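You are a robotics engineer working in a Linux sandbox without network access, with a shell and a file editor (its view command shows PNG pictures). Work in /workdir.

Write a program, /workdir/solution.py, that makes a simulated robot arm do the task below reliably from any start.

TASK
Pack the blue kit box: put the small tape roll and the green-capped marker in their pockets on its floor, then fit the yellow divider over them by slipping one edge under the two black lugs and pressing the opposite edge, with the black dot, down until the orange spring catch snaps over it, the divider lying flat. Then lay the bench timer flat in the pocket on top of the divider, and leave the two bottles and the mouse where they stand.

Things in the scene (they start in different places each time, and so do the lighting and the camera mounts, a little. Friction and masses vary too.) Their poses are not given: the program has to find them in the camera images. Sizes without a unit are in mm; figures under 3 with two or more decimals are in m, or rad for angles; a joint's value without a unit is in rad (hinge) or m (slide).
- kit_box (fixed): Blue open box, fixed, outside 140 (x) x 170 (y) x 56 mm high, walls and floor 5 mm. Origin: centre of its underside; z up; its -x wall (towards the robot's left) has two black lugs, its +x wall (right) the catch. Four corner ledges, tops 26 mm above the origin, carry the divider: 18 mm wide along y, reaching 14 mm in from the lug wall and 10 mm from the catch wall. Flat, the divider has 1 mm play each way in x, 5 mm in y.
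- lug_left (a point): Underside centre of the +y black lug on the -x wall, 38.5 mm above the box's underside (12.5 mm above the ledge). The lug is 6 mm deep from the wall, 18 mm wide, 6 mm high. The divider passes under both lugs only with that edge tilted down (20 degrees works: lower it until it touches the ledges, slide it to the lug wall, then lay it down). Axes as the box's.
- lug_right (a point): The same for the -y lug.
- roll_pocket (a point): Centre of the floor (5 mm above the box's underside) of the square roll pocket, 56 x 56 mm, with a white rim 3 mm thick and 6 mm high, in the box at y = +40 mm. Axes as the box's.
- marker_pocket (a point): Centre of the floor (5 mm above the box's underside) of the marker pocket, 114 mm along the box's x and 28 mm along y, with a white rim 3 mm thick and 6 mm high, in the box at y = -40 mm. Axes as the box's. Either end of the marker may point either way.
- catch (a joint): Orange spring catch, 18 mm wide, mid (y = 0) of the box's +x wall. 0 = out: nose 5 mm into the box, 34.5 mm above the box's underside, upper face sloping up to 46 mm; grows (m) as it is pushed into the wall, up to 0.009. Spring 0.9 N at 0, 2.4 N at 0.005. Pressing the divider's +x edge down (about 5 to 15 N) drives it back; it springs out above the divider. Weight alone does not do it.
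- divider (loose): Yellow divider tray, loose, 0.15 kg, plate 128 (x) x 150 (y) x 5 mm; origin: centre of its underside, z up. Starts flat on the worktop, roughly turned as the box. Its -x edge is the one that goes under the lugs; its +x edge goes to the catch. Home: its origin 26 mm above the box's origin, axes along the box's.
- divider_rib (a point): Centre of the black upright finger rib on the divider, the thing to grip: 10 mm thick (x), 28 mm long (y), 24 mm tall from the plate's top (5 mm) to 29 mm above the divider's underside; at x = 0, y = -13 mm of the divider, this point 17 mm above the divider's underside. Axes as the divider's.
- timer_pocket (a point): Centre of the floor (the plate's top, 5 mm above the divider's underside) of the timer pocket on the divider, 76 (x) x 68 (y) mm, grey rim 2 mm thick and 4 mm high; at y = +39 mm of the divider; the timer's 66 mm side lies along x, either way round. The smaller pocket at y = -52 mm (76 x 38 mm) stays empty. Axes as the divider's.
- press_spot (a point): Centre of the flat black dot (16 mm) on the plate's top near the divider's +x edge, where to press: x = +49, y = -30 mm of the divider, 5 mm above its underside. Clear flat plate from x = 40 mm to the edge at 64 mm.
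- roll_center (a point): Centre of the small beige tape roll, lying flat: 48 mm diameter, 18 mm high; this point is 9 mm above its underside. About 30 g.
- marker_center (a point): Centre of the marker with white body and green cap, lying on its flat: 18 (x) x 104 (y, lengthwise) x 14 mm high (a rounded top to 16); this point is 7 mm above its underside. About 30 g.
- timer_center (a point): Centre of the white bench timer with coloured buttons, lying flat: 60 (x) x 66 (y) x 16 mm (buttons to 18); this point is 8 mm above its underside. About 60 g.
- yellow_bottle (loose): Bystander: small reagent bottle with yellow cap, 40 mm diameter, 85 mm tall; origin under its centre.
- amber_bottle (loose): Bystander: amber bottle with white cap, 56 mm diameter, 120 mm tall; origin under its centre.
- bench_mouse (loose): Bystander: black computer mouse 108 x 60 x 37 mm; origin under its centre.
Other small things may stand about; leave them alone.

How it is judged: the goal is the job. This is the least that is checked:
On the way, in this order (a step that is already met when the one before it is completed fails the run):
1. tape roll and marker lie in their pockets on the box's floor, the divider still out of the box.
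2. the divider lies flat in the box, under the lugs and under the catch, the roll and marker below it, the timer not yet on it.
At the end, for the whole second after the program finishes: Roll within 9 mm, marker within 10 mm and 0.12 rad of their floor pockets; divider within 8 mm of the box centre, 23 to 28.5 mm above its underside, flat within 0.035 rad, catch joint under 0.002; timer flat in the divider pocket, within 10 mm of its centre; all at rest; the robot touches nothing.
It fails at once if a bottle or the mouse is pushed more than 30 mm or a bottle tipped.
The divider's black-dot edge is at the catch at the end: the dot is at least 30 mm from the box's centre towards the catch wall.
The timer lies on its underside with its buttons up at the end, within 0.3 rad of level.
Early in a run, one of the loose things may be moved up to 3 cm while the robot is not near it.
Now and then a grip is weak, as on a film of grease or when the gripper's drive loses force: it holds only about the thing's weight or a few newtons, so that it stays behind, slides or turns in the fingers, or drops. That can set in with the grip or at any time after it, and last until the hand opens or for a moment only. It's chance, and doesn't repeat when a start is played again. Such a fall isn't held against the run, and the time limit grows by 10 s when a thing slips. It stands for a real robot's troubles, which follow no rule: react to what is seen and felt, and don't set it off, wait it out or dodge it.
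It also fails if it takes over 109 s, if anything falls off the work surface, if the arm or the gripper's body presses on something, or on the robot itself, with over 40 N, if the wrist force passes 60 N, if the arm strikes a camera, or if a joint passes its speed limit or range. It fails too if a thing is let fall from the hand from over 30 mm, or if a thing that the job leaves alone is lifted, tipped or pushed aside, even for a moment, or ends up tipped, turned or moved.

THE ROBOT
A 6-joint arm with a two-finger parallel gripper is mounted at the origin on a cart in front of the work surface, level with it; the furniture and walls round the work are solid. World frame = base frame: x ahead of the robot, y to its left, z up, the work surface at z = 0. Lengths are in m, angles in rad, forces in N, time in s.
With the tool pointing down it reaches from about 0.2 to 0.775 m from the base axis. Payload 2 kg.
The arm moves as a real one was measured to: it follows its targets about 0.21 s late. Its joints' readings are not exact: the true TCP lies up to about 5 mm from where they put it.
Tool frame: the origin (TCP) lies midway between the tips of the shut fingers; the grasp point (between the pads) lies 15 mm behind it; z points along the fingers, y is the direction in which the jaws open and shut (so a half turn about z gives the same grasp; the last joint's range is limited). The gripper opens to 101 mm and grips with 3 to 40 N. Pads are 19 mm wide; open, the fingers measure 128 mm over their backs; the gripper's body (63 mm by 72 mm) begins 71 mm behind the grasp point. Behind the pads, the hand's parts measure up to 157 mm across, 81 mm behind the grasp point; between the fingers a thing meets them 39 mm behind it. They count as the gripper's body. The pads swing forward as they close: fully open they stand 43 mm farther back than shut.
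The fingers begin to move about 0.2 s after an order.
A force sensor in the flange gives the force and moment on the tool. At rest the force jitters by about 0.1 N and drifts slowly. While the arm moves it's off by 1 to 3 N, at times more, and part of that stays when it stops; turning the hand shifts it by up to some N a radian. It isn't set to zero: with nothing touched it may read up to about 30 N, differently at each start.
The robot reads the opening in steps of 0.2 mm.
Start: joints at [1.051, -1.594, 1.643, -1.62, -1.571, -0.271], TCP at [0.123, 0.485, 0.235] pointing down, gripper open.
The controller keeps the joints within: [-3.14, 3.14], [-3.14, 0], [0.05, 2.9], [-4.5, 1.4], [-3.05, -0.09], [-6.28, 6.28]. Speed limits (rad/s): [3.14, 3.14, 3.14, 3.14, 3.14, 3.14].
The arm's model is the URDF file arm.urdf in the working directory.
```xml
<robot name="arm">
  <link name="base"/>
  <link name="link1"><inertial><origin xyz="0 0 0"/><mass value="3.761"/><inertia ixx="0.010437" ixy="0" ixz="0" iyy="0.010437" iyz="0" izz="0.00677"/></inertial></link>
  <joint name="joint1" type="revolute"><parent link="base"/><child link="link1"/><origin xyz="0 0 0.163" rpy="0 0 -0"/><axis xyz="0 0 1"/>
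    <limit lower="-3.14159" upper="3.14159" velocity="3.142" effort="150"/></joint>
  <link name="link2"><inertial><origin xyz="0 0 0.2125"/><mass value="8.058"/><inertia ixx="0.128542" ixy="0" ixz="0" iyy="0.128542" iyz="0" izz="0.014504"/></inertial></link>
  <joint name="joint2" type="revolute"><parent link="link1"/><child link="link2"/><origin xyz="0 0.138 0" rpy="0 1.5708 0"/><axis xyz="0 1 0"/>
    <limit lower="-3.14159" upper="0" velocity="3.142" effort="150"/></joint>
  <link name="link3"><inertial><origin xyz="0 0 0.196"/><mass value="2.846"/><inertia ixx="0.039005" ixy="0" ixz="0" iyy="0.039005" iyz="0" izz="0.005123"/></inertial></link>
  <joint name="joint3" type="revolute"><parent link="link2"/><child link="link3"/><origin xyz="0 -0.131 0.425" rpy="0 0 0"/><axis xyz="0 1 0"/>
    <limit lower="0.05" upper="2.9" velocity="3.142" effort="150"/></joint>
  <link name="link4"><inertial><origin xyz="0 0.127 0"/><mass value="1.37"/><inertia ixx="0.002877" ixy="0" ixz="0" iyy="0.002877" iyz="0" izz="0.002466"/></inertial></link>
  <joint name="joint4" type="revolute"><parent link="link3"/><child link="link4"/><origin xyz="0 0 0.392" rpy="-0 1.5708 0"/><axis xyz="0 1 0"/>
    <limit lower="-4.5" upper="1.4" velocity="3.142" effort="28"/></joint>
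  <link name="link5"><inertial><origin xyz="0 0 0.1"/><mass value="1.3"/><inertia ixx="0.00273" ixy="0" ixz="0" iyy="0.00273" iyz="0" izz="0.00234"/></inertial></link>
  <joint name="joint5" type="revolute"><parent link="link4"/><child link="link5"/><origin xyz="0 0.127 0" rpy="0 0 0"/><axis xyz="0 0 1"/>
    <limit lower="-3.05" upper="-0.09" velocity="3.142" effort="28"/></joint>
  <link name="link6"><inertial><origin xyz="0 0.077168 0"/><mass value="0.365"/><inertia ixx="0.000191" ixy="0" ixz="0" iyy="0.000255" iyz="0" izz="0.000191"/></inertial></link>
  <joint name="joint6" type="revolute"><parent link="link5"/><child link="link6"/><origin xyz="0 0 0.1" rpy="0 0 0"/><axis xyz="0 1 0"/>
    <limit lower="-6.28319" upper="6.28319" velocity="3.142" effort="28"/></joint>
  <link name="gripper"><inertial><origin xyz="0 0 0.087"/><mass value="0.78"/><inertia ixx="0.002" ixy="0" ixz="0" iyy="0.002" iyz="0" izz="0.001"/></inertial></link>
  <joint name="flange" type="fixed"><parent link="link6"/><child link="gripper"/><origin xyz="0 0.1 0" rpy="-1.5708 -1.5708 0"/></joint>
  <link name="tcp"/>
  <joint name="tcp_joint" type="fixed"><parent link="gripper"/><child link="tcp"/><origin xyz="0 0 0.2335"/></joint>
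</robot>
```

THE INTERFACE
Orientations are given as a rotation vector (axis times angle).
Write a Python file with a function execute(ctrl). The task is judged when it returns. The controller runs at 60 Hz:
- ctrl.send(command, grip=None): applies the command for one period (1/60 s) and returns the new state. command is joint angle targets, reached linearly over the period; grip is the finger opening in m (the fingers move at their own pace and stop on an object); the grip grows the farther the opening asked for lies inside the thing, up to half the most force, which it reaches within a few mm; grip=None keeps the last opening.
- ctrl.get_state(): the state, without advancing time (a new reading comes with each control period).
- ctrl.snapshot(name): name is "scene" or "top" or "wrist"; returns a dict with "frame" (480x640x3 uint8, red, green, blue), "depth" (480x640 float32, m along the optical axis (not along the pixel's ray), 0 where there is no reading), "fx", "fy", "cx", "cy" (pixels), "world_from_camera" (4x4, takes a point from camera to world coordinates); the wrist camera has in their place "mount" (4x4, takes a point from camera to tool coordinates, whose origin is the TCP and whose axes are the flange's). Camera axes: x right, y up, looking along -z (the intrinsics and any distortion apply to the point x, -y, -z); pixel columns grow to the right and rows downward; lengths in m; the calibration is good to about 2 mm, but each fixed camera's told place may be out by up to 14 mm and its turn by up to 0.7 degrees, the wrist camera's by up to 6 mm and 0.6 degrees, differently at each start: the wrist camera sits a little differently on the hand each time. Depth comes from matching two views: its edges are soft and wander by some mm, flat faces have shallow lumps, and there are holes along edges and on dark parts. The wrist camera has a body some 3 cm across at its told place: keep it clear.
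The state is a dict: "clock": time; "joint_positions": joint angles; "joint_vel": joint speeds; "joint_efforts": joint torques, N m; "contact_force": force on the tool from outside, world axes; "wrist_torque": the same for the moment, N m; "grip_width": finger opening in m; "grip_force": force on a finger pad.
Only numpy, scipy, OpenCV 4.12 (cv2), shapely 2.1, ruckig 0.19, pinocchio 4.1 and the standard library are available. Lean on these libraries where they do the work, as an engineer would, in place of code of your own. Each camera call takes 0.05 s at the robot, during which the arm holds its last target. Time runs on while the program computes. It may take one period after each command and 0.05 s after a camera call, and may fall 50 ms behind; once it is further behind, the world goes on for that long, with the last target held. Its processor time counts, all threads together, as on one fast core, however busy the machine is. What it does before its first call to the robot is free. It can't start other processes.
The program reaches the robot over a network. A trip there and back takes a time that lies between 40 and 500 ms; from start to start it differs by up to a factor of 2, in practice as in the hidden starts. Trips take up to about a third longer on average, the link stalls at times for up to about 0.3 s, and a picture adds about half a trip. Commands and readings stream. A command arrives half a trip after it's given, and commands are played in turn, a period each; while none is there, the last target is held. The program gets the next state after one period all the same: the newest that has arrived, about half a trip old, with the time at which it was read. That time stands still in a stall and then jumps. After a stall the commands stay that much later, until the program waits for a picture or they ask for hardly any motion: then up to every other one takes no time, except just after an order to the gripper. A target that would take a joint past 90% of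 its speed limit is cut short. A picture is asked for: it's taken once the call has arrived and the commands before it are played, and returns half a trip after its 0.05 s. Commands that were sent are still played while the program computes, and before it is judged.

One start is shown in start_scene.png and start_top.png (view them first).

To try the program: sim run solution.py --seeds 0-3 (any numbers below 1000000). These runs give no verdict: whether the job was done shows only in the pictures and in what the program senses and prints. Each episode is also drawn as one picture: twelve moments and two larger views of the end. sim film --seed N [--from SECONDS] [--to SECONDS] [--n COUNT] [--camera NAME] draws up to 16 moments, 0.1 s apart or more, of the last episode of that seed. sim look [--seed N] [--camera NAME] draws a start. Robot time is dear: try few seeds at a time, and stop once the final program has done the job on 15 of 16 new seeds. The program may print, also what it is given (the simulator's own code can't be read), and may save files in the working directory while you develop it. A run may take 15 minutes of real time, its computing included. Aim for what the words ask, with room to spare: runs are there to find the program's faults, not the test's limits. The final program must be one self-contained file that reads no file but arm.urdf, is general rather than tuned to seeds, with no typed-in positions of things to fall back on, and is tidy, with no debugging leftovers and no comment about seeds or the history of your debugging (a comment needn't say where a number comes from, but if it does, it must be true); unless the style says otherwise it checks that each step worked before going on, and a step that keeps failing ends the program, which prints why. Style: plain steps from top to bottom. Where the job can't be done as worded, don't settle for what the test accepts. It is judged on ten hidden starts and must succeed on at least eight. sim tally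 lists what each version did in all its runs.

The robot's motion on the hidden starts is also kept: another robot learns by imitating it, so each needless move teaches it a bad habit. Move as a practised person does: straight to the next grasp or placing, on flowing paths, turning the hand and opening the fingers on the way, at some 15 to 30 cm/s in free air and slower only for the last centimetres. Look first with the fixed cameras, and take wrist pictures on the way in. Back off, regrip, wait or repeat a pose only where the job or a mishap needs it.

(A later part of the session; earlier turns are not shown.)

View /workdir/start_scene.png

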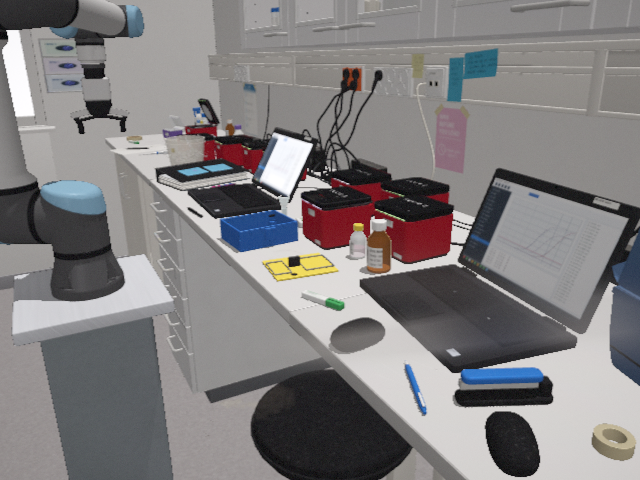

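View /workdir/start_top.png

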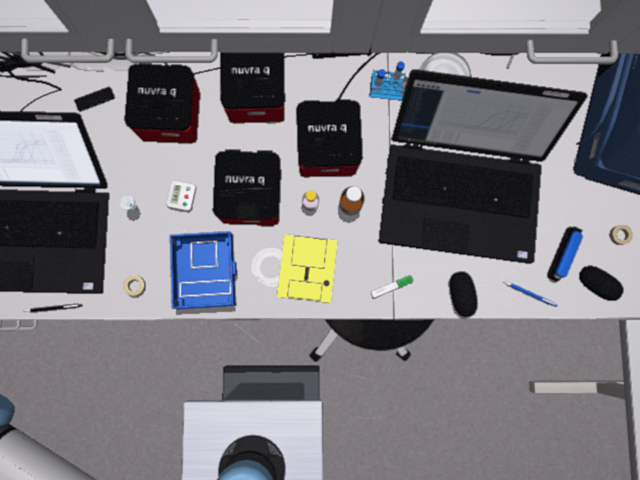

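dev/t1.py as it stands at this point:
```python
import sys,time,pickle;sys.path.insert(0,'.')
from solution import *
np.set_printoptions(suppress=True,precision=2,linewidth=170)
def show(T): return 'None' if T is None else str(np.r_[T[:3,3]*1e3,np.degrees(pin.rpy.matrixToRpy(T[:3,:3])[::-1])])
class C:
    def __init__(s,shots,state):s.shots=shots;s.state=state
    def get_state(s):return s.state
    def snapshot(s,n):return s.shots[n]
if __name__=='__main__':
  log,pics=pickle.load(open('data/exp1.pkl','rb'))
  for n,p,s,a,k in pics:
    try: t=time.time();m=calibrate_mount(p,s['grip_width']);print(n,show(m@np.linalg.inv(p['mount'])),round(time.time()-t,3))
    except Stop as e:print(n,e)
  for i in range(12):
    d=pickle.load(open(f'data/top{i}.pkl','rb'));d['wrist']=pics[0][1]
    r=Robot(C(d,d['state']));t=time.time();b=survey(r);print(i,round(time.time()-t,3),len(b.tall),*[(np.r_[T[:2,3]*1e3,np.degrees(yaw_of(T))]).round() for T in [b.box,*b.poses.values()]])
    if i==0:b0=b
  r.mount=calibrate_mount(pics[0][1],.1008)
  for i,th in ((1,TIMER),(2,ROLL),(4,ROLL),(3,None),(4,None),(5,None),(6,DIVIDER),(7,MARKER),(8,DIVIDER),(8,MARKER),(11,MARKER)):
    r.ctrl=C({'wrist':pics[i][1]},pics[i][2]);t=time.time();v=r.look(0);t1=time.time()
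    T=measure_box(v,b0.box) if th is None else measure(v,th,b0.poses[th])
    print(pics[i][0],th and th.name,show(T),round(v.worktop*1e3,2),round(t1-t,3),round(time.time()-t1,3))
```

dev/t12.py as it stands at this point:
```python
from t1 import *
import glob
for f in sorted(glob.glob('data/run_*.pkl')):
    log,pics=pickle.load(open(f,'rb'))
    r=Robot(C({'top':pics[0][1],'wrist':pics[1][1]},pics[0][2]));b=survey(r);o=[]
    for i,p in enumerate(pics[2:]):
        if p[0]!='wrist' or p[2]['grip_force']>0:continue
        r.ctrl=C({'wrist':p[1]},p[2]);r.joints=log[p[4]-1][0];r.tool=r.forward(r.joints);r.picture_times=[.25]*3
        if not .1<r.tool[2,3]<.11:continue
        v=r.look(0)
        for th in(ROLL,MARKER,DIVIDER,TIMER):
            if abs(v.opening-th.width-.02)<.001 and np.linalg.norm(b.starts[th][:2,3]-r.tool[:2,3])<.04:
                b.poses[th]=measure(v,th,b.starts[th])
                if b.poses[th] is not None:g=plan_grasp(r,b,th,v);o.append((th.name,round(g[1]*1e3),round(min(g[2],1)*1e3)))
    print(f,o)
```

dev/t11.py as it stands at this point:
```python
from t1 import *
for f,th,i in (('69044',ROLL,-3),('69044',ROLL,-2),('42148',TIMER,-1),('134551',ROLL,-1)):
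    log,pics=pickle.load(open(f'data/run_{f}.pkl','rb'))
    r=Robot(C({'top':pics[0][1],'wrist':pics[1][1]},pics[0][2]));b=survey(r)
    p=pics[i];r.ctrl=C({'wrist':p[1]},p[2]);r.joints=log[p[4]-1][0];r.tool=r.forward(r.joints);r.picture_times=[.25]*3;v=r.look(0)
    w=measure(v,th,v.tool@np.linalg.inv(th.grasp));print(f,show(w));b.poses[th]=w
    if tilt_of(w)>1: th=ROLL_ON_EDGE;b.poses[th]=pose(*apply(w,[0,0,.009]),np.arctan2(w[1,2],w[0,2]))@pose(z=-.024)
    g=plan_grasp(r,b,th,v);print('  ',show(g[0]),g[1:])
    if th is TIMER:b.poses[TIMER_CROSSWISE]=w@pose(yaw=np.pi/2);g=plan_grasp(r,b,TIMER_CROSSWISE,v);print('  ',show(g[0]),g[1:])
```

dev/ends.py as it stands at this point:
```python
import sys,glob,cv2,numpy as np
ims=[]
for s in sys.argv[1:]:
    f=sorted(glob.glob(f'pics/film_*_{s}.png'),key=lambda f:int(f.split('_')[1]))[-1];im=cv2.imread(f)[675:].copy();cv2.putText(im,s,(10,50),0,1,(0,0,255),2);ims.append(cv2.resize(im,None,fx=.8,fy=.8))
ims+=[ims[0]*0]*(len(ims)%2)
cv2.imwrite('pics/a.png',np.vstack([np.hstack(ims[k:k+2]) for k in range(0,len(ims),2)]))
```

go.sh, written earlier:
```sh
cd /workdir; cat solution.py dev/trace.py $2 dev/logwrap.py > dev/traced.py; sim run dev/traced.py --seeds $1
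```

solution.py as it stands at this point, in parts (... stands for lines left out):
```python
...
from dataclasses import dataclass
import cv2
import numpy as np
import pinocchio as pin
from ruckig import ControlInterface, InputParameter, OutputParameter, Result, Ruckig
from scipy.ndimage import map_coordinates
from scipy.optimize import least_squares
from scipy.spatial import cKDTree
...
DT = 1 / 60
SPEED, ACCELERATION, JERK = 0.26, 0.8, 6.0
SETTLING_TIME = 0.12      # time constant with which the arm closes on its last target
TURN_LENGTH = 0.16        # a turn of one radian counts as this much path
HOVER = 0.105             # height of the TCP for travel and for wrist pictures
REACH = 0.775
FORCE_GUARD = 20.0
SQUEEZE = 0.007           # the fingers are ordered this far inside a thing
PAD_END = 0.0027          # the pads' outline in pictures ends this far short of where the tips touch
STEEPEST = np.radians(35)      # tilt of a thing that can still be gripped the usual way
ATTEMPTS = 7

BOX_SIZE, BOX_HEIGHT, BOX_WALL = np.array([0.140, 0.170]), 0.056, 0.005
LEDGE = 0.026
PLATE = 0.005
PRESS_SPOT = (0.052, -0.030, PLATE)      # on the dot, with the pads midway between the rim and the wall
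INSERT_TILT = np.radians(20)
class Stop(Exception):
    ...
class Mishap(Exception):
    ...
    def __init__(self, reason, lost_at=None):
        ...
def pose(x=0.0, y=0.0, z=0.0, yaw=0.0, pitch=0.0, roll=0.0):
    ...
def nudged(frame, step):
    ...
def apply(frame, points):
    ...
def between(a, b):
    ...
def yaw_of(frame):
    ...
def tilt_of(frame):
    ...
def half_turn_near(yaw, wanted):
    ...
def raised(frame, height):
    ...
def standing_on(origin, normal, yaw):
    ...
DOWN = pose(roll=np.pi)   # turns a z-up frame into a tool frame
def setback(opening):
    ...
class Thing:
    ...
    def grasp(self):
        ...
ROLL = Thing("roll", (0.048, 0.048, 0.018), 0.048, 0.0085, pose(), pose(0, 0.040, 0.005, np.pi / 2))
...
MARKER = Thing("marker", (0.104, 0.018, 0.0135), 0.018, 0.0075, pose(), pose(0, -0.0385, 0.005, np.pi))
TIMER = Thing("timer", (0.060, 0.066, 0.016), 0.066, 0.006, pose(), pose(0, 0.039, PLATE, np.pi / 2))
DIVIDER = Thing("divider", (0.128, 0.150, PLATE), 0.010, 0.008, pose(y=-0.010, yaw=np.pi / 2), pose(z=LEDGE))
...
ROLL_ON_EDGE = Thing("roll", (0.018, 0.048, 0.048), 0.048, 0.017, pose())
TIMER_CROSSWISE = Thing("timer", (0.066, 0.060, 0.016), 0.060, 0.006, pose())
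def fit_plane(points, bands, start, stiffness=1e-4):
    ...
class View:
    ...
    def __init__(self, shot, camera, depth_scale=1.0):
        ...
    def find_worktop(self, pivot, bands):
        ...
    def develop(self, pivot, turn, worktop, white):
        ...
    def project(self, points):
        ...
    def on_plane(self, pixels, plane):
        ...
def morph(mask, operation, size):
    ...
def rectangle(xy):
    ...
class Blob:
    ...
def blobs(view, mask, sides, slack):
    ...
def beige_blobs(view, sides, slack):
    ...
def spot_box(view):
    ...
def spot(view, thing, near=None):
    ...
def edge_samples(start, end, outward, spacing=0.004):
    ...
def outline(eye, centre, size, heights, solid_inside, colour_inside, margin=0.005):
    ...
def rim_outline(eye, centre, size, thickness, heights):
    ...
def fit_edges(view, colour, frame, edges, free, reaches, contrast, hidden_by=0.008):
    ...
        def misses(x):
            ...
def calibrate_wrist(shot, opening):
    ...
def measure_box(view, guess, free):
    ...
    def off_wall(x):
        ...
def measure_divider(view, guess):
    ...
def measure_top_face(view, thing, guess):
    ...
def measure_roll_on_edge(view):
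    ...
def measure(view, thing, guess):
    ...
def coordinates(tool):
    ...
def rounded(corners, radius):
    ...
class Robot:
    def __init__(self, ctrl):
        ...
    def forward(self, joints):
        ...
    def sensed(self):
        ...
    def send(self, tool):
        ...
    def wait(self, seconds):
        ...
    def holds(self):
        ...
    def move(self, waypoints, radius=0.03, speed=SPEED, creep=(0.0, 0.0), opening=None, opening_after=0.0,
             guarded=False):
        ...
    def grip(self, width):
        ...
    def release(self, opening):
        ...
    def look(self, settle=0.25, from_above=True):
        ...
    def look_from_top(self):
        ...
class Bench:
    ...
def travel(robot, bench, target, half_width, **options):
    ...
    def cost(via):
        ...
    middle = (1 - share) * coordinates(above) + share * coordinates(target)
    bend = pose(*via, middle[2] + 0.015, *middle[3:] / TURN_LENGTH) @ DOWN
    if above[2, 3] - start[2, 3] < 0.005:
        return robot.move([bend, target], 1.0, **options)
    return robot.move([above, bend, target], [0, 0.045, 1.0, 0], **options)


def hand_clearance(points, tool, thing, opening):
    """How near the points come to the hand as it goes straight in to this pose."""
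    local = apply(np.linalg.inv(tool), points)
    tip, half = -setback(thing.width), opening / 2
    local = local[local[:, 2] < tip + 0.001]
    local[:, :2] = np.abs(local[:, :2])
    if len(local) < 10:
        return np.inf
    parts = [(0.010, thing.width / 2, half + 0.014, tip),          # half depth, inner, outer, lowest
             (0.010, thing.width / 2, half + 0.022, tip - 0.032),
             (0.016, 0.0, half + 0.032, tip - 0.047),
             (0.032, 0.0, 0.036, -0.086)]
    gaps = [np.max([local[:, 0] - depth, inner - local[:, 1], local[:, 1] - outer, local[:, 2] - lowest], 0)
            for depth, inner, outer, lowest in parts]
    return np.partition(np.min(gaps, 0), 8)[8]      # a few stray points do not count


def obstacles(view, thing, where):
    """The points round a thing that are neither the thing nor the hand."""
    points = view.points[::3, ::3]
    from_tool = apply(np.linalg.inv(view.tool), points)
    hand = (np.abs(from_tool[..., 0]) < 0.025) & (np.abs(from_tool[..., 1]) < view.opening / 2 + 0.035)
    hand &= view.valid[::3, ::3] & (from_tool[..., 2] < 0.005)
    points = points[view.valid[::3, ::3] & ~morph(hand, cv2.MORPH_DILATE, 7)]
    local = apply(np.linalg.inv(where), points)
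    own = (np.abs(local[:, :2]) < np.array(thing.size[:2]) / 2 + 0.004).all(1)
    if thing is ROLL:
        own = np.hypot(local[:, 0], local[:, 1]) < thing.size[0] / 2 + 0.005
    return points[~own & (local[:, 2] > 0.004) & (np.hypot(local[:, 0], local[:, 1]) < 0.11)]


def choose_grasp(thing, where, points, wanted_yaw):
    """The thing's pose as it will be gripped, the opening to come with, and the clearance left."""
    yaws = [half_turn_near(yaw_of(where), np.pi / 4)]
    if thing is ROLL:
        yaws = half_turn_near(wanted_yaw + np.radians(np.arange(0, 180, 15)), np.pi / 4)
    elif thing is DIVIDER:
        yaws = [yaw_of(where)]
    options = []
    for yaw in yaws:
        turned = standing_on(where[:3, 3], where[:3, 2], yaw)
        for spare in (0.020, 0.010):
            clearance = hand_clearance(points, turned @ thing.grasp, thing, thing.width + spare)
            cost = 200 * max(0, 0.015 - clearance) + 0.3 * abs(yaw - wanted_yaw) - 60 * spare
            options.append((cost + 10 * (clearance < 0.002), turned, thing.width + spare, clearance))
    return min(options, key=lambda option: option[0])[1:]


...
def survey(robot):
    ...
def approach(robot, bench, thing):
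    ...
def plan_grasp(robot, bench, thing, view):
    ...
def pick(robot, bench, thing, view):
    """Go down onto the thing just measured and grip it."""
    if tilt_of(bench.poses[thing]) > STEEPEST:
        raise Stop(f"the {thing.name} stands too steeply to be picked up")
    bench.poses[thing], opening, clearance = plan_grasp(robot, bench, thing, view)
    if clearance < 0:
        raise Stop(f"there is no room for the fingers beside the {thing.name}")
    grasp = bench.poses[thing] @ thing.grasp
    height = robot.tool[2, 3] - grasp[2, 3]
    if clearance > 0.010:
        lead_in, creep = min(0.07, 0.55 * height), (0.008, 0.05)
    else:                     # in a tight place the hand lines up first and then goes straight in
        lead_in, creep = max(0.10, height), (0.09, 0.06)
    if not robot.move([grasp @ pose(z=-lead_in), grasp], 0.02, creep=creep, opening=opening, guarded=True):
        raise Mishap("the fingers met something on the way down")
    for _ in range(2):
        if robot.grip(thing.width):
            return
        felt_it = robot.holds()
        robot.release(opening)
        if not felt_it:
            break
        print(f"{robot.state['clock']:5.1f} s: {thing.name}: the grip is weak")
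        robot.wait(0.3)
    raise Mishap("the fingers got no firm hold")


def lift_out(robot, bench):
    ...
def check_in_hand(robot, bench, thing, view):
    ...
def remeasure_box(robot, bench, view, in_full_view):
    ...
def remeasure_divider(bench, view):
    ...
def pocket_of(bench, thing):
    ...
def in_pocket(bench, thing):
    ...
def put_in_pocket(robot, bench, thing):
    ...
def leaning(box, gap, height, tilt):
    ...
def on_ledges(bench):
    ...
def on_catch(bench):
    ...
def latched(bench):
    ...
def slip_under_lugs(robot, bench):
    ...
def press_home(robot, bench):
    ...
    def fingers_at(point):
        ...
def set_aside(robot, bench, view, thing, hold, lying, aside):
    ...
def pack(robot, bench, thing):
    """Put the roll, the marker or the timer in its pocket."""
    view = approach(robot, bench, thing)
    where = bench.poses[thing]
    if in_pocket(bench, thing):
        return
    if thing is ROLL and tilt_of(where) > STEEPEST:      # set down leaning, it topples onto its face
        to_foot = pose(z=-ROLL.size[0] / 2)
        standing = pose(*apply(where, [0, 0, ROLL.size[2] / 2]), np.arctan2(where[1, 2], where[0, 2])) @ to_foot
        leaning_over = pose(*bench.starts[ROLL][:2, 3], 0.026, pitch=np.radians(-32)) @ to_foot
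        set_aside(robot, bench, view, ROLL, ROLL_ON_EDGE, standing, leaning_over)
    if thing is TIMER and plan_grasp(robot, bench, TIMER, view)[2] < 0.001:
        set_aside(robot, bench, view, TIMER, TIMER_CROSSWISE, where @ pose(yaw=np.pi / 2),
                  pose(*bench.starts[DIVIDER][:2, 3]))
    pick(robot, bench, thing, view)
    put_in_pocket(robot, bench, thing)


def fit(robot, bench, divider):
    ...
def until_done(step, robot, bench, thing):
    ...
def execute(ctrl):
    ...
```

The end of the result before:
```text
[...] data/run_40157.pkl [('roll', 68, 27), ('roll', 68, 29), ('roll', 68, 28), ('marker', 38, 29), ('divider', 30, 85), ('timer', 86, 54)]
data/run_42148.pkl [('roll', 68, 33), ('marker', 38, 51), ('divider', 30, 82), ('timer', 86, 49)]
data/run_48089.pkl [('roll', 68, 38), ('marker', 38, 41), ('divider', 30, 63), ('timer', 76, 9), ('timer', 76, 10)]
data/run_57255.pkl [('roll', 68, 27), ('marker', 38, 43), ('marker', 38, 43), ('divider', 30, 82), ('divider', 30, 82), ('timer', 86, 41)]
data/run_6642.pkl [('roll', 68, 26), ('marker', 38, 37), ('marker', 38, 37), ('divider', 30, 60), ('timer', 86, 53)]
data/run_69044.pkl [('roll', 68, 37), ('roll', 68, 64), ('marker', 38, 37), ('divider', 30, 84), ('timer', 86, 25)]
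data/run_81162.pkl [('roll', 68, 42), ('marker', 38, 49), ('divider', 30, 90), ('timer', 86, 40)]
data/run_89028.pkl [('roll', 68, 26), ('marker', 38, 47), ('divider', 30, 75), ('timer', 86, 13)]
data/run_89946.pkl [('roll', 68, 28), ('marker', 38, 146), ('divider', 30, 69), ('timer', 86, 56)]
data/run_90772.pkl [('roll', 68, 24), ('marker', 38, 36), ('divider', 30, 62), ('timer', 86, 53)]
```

```bash
cd /workdir; cat > dev/t13.py <<'E'
from t1 import *
log,pics=pickle.load(open('data/exp1.pkl','rb'))
m,_=calibrate_wrist(pics[0][1],.1008)
for i in (9,10,11,13):
    p=pics[i];w=p[2]['grip_width'];v=View(p[1],m)
    hand=morph((v.depth<.2)&v.valid,cv2.MORPH_CLOSE,9)|(v.rgb.max(2)<16);hand[:230]=False;hand=morph(hand,cv2.MORPH_OPEN,5)
    px=np.nonzero(hand);q=v.on_plane(px,pose(x=.0102,pitch=np.pi/2));up=(q[:,0]-setback(w))*1e3;y=(abs(q[:,1])-w/2)*1e3
    print(round(w*1e3),[(h,round(np.percentile(y[abs(up-h)<1],99.5))) for h in range(10,75,4) if (abs(up-h)<1).any()])
E
python3 dev/t13.py
```

```text
85 [(10, 46), (14, 12), (18, 12), (22, 12), (26, 12), (30, 12), (34, 12), (38, 14), (42, 16), (46, 40), (50, 37), (54, 35), (58, 26), (62, 24), (66, 19), (70, 16), (74, 14)]
66 [(10, 63), (14, 60), (18, 58), (22, 12), (26, 12), (30, 12), (34, 12), (38, 14), (42, 16), (46, 19), (50, 26), (54, 27), (58, 49), (62, 46), (66, 43), (70, 18), (74, 17)]
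48 [(10, 76), (14, 73), (18, 71), (22, 68), (26, 66), (30, 12), (34, 12), (38, 14), (42, 16), (46, 21), (50, 26), (54, 27), (58, 26), (62, 59), (66, 57), (70, 54), (74, 18)]
18 [(10, 96), (14, 92), (18, 90), (22, 87), (26, 84), (30, 82), (34, 79), (38, 14), (42, 16), (46, 18), (50, 27), (54, 28), (58, 27), (62, 26), (66, 26), (70, 73), (74, 70)]
```

```bash
cd /workdir; python3 - <<'E'
exec(open('dev/ed.py').read())
cut('''def hand_clearance(''','''def obstacles(''','''def hand_clearance(points, tool, thing, opening):
    """How near the points come to the hand as it goes straight in to this pose and shuts."""
    local = apply(np.linalg.inv(tool), points)
    x, y, z = local[local[:, 2] < 0.001 - setback(thing.width)].T
    if len(z) < 10:
        return np.inf
    parts = [(0.032, 0.0, 0.036, -0.086)]      # boxes: half depth, inner face, outer face, lowest point
    for width in (opening, thing.width):
        pad, tip = width / 2, -setback(width)
        parts += [(0.010, pad, pad + 0.014, tip), (0.010, pad, pad + 0.018, tip - 0.035),
                  (0.016, 0.0, pad + 0.025, tip - 0.043), (0.016, 0.0, pad + 0.031, tip - 0.049)]
    gaps = [np.max([np.abs(x) - depth, inner - np.abs(y), np.abs(y) - outer, z - lowest], 0)
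            for depth, inner, outer, lowest in parts]
    return np.partition(np.min(gaps, 0), 8)[8]      # a few stray points do not count


''')
cut('''    options = []
    for yaw in yaws''','''    return min(options''','''    ways = [(0.020, 0.0), (0.010, 0.0)]      # spare opening, and how much higher than usual it is gripped
    if thing is TIMER:
        ways.append((0.010, 0.003))
    options = []
    for yaw in yaws:
        for spare, higher in ways:
            turned = standing_on(where[:3, 3], where[:3, 2], yaw) @ pose(z=higher)
            clearance = hand_clearance(points, turned @ thing.grasp, thing, thing.width + spare)
            cost = 200 * max(0, 0.015 - clearance) + 0.3 * abs(yaw - wanted_yaw) - 60 * spare + 200 * higher
            options.append((cost + 10 * (clearance < 0.002), turned, thing.width + spare, clearance))
''')
rep("    if clearance < 0:\n","    if clearance < LEAST_ROOM:\n")
rep("view)[2] < 0.001:","view)[2] < LEAST_ROOM:")
rep("10 * (clearance < 0.002)","10 * (clearance < LEAST_ROOM)")
rep("STEEPEST =","LEAST_ROOM = 0.001        # between the hand's outline and anything near a grasp\nSTEEPEST =")
save()
E
python3 dev/t12.py | grep -E "48089|89028"; python3 dev/t11.py; bash dev/go.sh 104 | tail -14
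```

```text
data/run_48089.pkl [('roll', 68, 37), ('marker', 38, 43), ('divider', 30, 63), ('timer', 76, 10), ('timer', 76, 11)]
data/run_89028.pkl [('roll', 68, 26), ('marker', 38, 50), ('divider', 30, 75), ('timer', 86, 13)]
69044 None
        divider vs guess [-0.2 -0.  -2.4  0.1  2.3 -0. ] in box [-0.7 -1.1 32.1 -0.1 -5.2 -0. ]
        divider vs guess [-0.8  0.5 -5.6 -0.1  5.2 -0. ] in box [-1.  -0.6 26.4 -0.1 -0.  -0.1]
     32.3 s: the divider is in its place
        timer vs guess [ -5.4 -11.4   2.8  -0.9   0.1  -0.2] in box [ -83.1  147.5    0.5 -173.3    0.1   -0.2]
        timer vs guess [ 0.3 -0.2  0.3 -0.1  0.7 -0.5] in box [ -1.2  39.1 112.7  90.3   0.7  -0.5]
        box [464.2 125.6   2.2 -94.9   0.    0. ] top 2.22 scale 1.0054
        divider vs guess [-0.2 -1.1  0.  -0.1  0.1 -0.3] in box [-0.9 -0.7 26.5 -0.1  0.  -0.4]
        timer vs guess [-0.6 -0.1  0.7  0.3  0.1  0. ] in box [-0.8 37.7 31.9 90.3  0.5  0.1]
     41.3 s: the timer is in its place
    The kit box is packed.
    /workdir/data/run_34494.pkl
    force jumps [(23, 12), (36, 22), (37, 17)]
seed 104 drawn, picture: /workdir/pics/film_42_104.png
1 run
Traceback (most recent call last):
  File "/workdir/dev/t11.py", line 7, in <module>
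    if tilt_of(w)>1: th=ROLL_ON_EDGE;b.poses[th]=pose(*apply(w,[0,0,.009]),np.arctan2(w[1,2],w[0,2]))@pose(z=-.024)
       ~~~~~~~^^^
  File "/workdir/solution.py", line 76, in tilt_of
    return np.arccos(min(1.0, abs(frame[2, 2])))
                                  ~~~~~^^^^^^
TypeError: 'NoneType' object is not subscriptable
```

```bash
cd /workdir; python3 -m pyflakes solution.py; sim run solution.py --seeds 200-207 | grep -vE "is in its place|printed|drawn"; python3 dev/ends.py 200 201 202 203 204 205 206 207
```

View /workdir/pics/a.png

```text
seed 200: ran (43.0 s, 0.17 s of it while the program computed)
  peaks (forces smoothed over 0.04 s; joint_speed as a share of its limit): {'wrist_N': 9.73, 'joint_speed': 0.57}
    The kit box is packed.
seed 201: ran (46.92 s, 0.12 s of it while the program computed)
  peaks (forces smoothed over 0.04 s; joint_speed as a share of its limit): {'wrist_N': 8.72, 'joint_speed': 0.57}
      5.7 s: roll: it slipped out of the fingers
    The kit box is packed.
seed 202: ran (43.04 s, 0.16 s of it while the program computed)
  peaks (forces smoothed over 0.04 s; joint_speed as a share of its limit): {'wrist_N': 9.28, 'joint_speed': 0.58}
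    The kit box is packed.
seed 203: ran (46.32 s, 0.07 s of it while the program computed)
  peaks (forces smoothed over 0.04 s; joint_speed as a share of its limit): {'wrist_N': 11.75, 'joint_speed': 0.56}
      5.7 s: roll: it slipped out of the fingers
    The kit box is packed.
seed 204: ran (42.35 s, 0.17 s of it while the program computed)
  peaks (forces smoothed over 0.04 s; joint_speed as a share of its limit): {'wrist_N': 8.66, 'joint_speed': 0.57}
    The kit box is packed.
seed 205: ran (42.0 s, 0.12 s of it while the program computed)
  peaks (forces smoothed over 0.04 s; joint_speed as a share of its limit): {'wrist_N': 9.81, 'joint_speed': 0.57}
    The kit box is packed.
seed 206: ran (42.41 s, 0.11 s of it while the program computed)
  peaks (forces smoothed over 0.04 s; joint_speed as a share of its limit): {'wrist_N': 8.07, 'joint_speed': 0.57}
    The kit box is packed.
seed 207: ran (43.83 s, 0.12 s of it while the program computed)
  peaks (forces smoothed over 0.04 s; joint_speed as a share of its limit): {'wrist_N': 10.13, 'joint_speed': 0.58}
    The kit box is packed.
8 run
```

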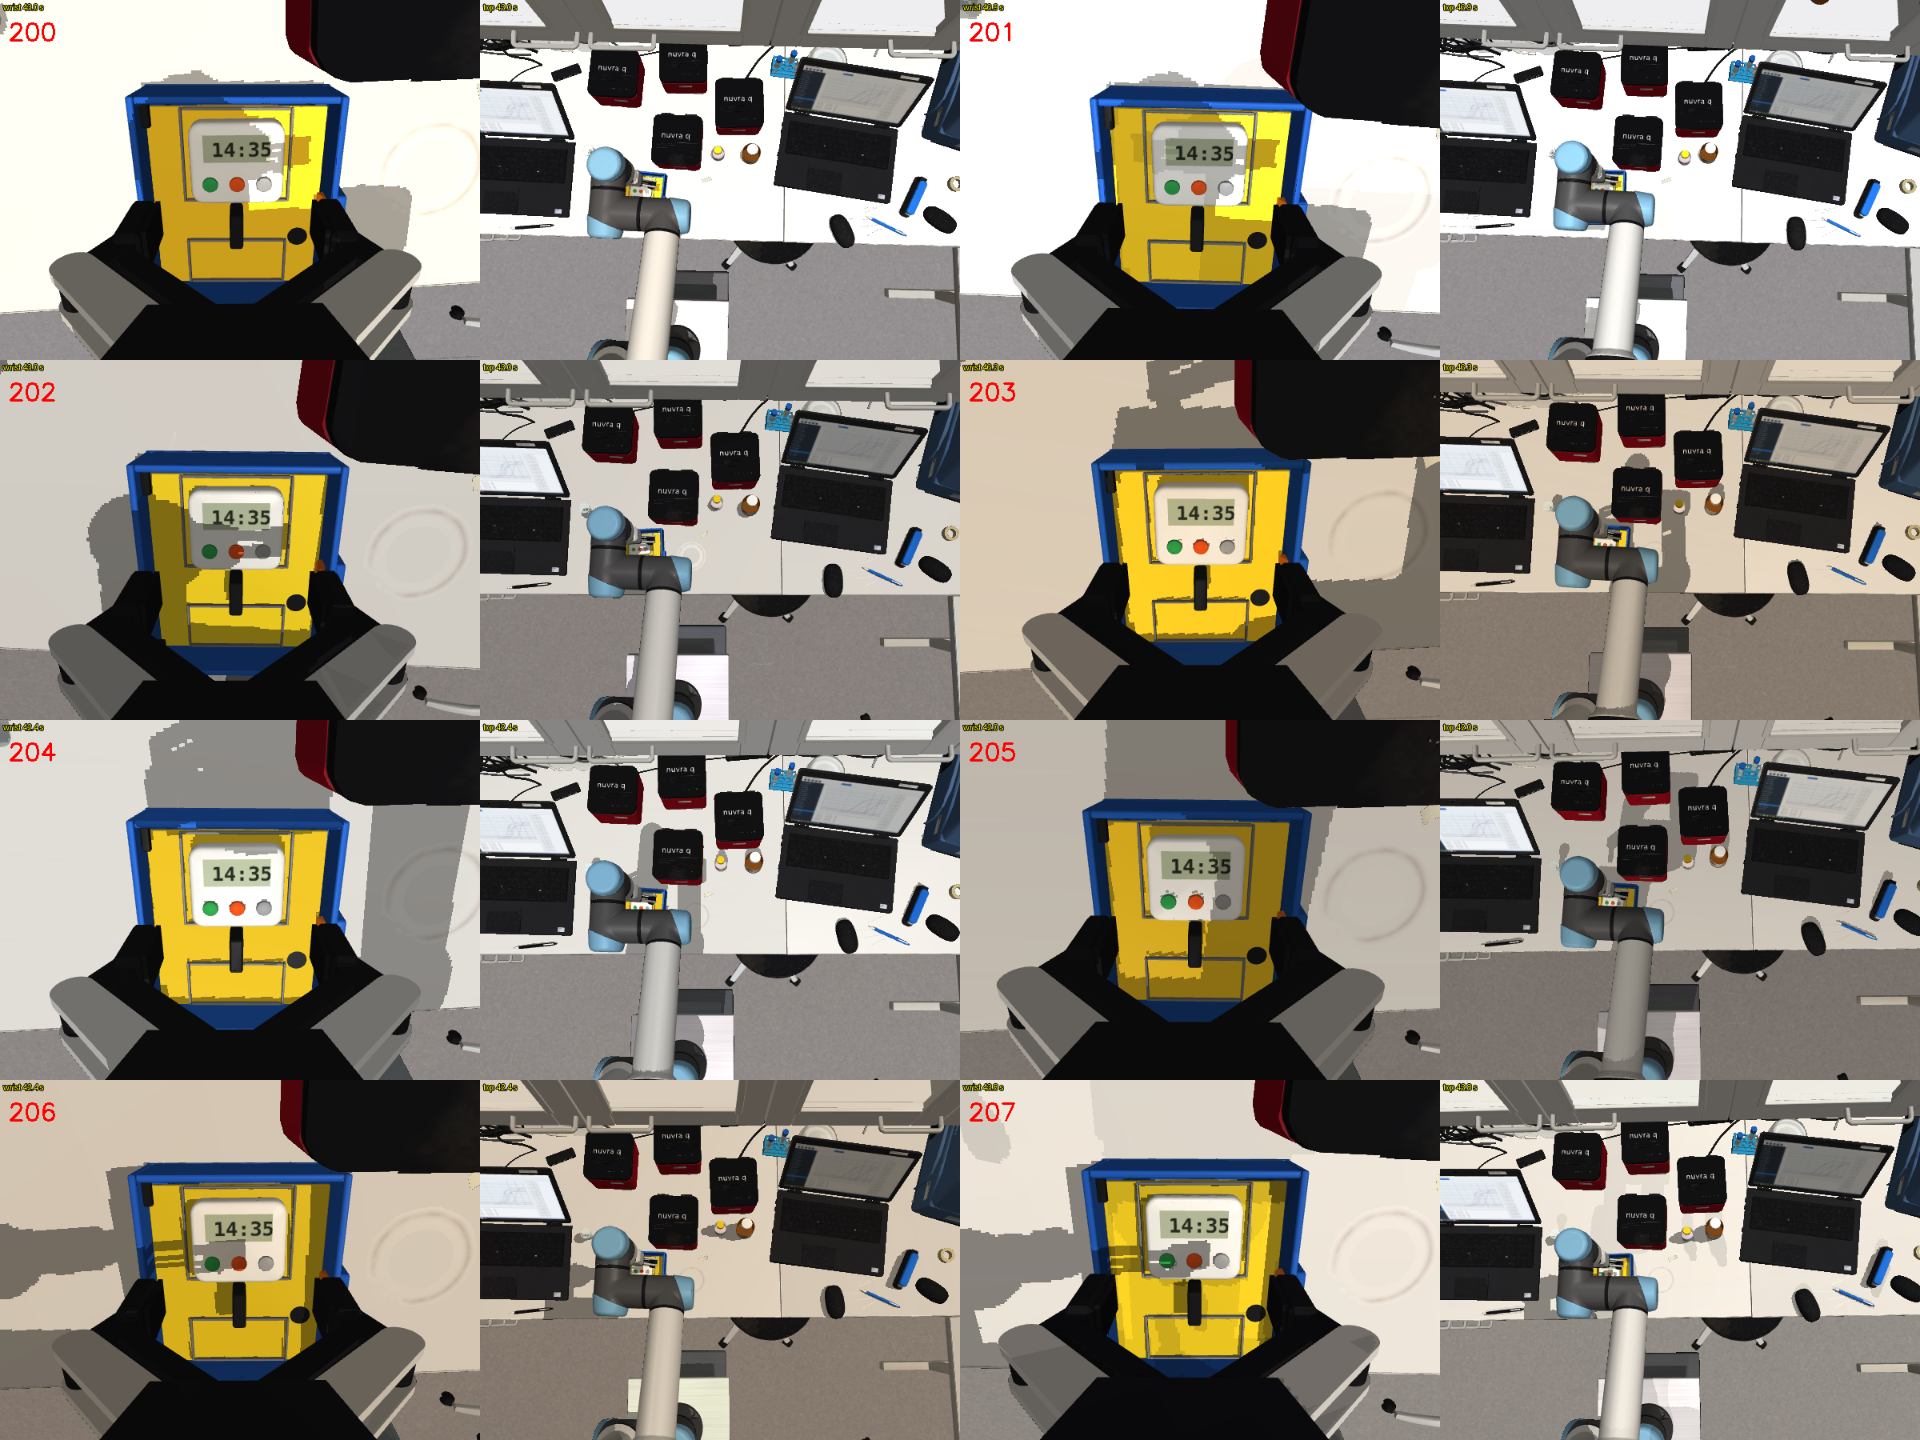

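```bash
cd /workdir; sim run solution.py --seeds 208-215 | grep -vE "is in its place|printed|drawn"; python3 dev/ends.py 208 209 210 211 212 213 214 215
```

View /workdir/pics/a.png

```text
seed 208: ran (41.84 s, 0.17 s of it while the program computed)
  peaks (forces smoothed over 0.04 s; joint_speed as a share of its limit): {'wrist_N': 10.03, 'joint_speed': 0.56}
    The kit box is packed.
seed 209: ran (43.87 s, 0.07 s of it while the program computed)
  peaks (forces smoothed over 0.04 s; joint_speed as a share of its limit): {'wrist_N': 9.58, 'joint_speed': 0.57}
    The kit box is packed.
seed 210: ran (47.28 s, 0.16 s of it while the program computed)
  peaks (forces smoothed over 0.04 s; joint_speed as a share of its limit): {'wrist_N': 8.99, 'joint_speed': 0.57}
      6.6 s: roll: it slipped out of the fingers
    The kit box is packed.
seed 211: ran (41.49 s, 0.16 s of it while the program computed)
  peaks (forces smoothed over 0.04 s; joint_speed as a share of its limit): {'wrist_N': 8.72, 'joint_speed': 0.58}
    The kit box is packed.
seed 212: ran (46.09 s, 0.07 s of it while the program computed)
  peaks (forces smoothed over 0.04 s; joint_speed as a share of its limit): {'wrist_N': 8.48, 'joint_speed': 0.57}
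     22.3 s: divider: it slipped out of the fingers
    The kit box is packed.
seed 213: ran (41.84 s, 0.16 s of it while the program computed)
  peaks (forces smoothed over 0.04 s; joint_speed as a share of its limit): {'wrist_N': 11.01, 'joint_speed': 0.57}
    The kit box is packed.
seed 214: ran (41.13 s, 0.12 s of it while the program computed)
  peaks (forces smoothed over 0.04 s; joint_speed as a share of its limit): {'wrist_N': 7.79, 'joint_speed': 0.58}
    The kit box is packed.
seed 215: ran (43.52 s, 0.06 s of it while the program computed)
  peaks (forces smoothed over 0.04 s; joint_speed as a share of its limit): {'wrist_N': 10.01, 'joint_speed': 0.58}
    The kit box is packed.
8 run
```

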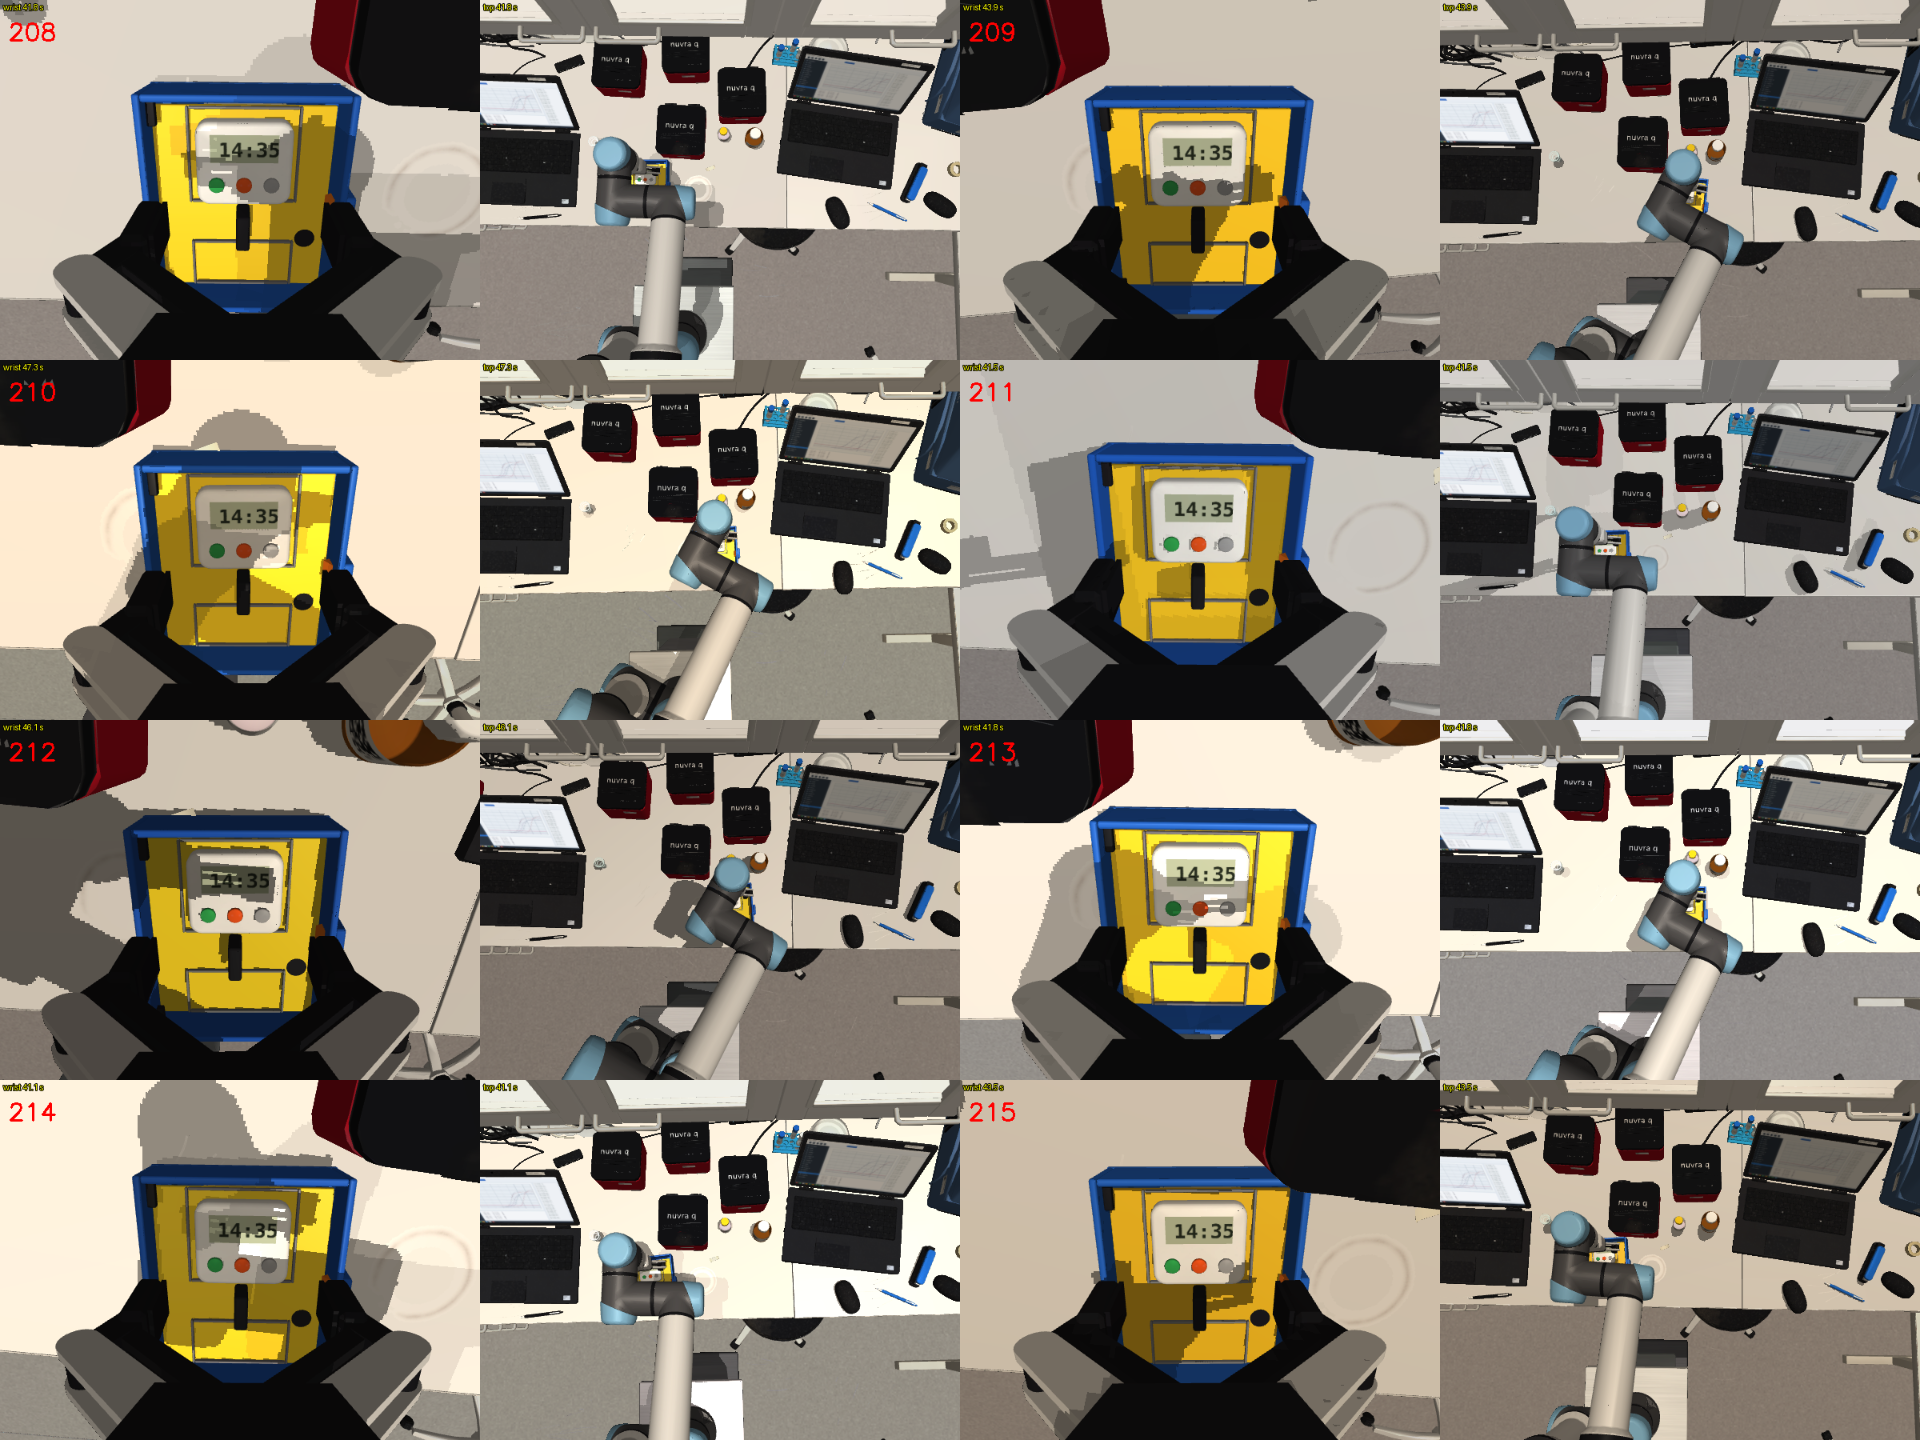

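```bash
cd /workdir; sim tally; grep -niE "seed|debug|pickle|open\(" solution.py; wc -l solution.py; rm -rf __pycache__
```

```text
versions 1-1: 1 runs
version 2, dev/cap.py: 11 runs, on seeds 1-11; peak wrist force 0 N, highest fall 0 mm, largest shift of a thing to be left alone 0 mm
version 3, dev/exp1.py: 1 runs, on seeds 0; peak wrist force 48 N, highest fall 0 mm, largest shift of a thing to be left alone 0 mm
version 4, dev/exp2.py: 3 runs, on seeds 1-3; peak wrist force 10 N, highest fall 0 mm, largest shift of a thing to be left alone 0 mm
version 5, dev/exp2.py: 2 runs, on seeds 1,3; peak wrist force 10 N, highest fall 0 mm, largest shift of a thing to be left alone 0 mm
version 6, dev/traced.py: 1 runs, on seeds 0; peak wrist force 48 N, highest fall 0 mm, largest shift of a thing to be left alone 0 mm
version 7, dev/traced.py: 4 runs, on seeds 1-4; peak wrist force 11 N, highest fall 2 mm, largest shift of a thing to be left alone 0 mm
version 8, dev/traced.py: 6 runs, on seeds 5-10; peak wrist force 10 N, highest fall 2 mm, largest shift of a thing to be left alone 0 mm
version 9, dev/traced.py: 3 runs, on seeds 11-13; peak wrist force 40 N, highest fall 96 mm, largest shift of a thing to be left alone 0 mm
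version 10, dev/traced.py: 3 runs, on seeds 11-13; peak wrist force 13 N, highest fall 72 mm, largest shift of a thing to be left alone 0 mm
version 11, solution.py: 6 runs, on seeds 100-105; peak wrist force 10 N, highest fall 1 mm, largest shift of a thing to be left alone 0 mm
version 12, dev/traced.py: 1 runs, on seeds 104; peak wrist force 10 N, highest fall 0 mm, largest shift of a thing to be left alone 0 mm
version 13, solution.py as it stands: 16 runs, on seeds 200-215; peak wrist force 12 N, highest fall 1 mm, largest shift of a thing to be left alone 0 mm
432:    rough, seed = spotted
445:        votes = np.bincount(labels[seed], minlength=2)[1:]
1013 solution.py
```

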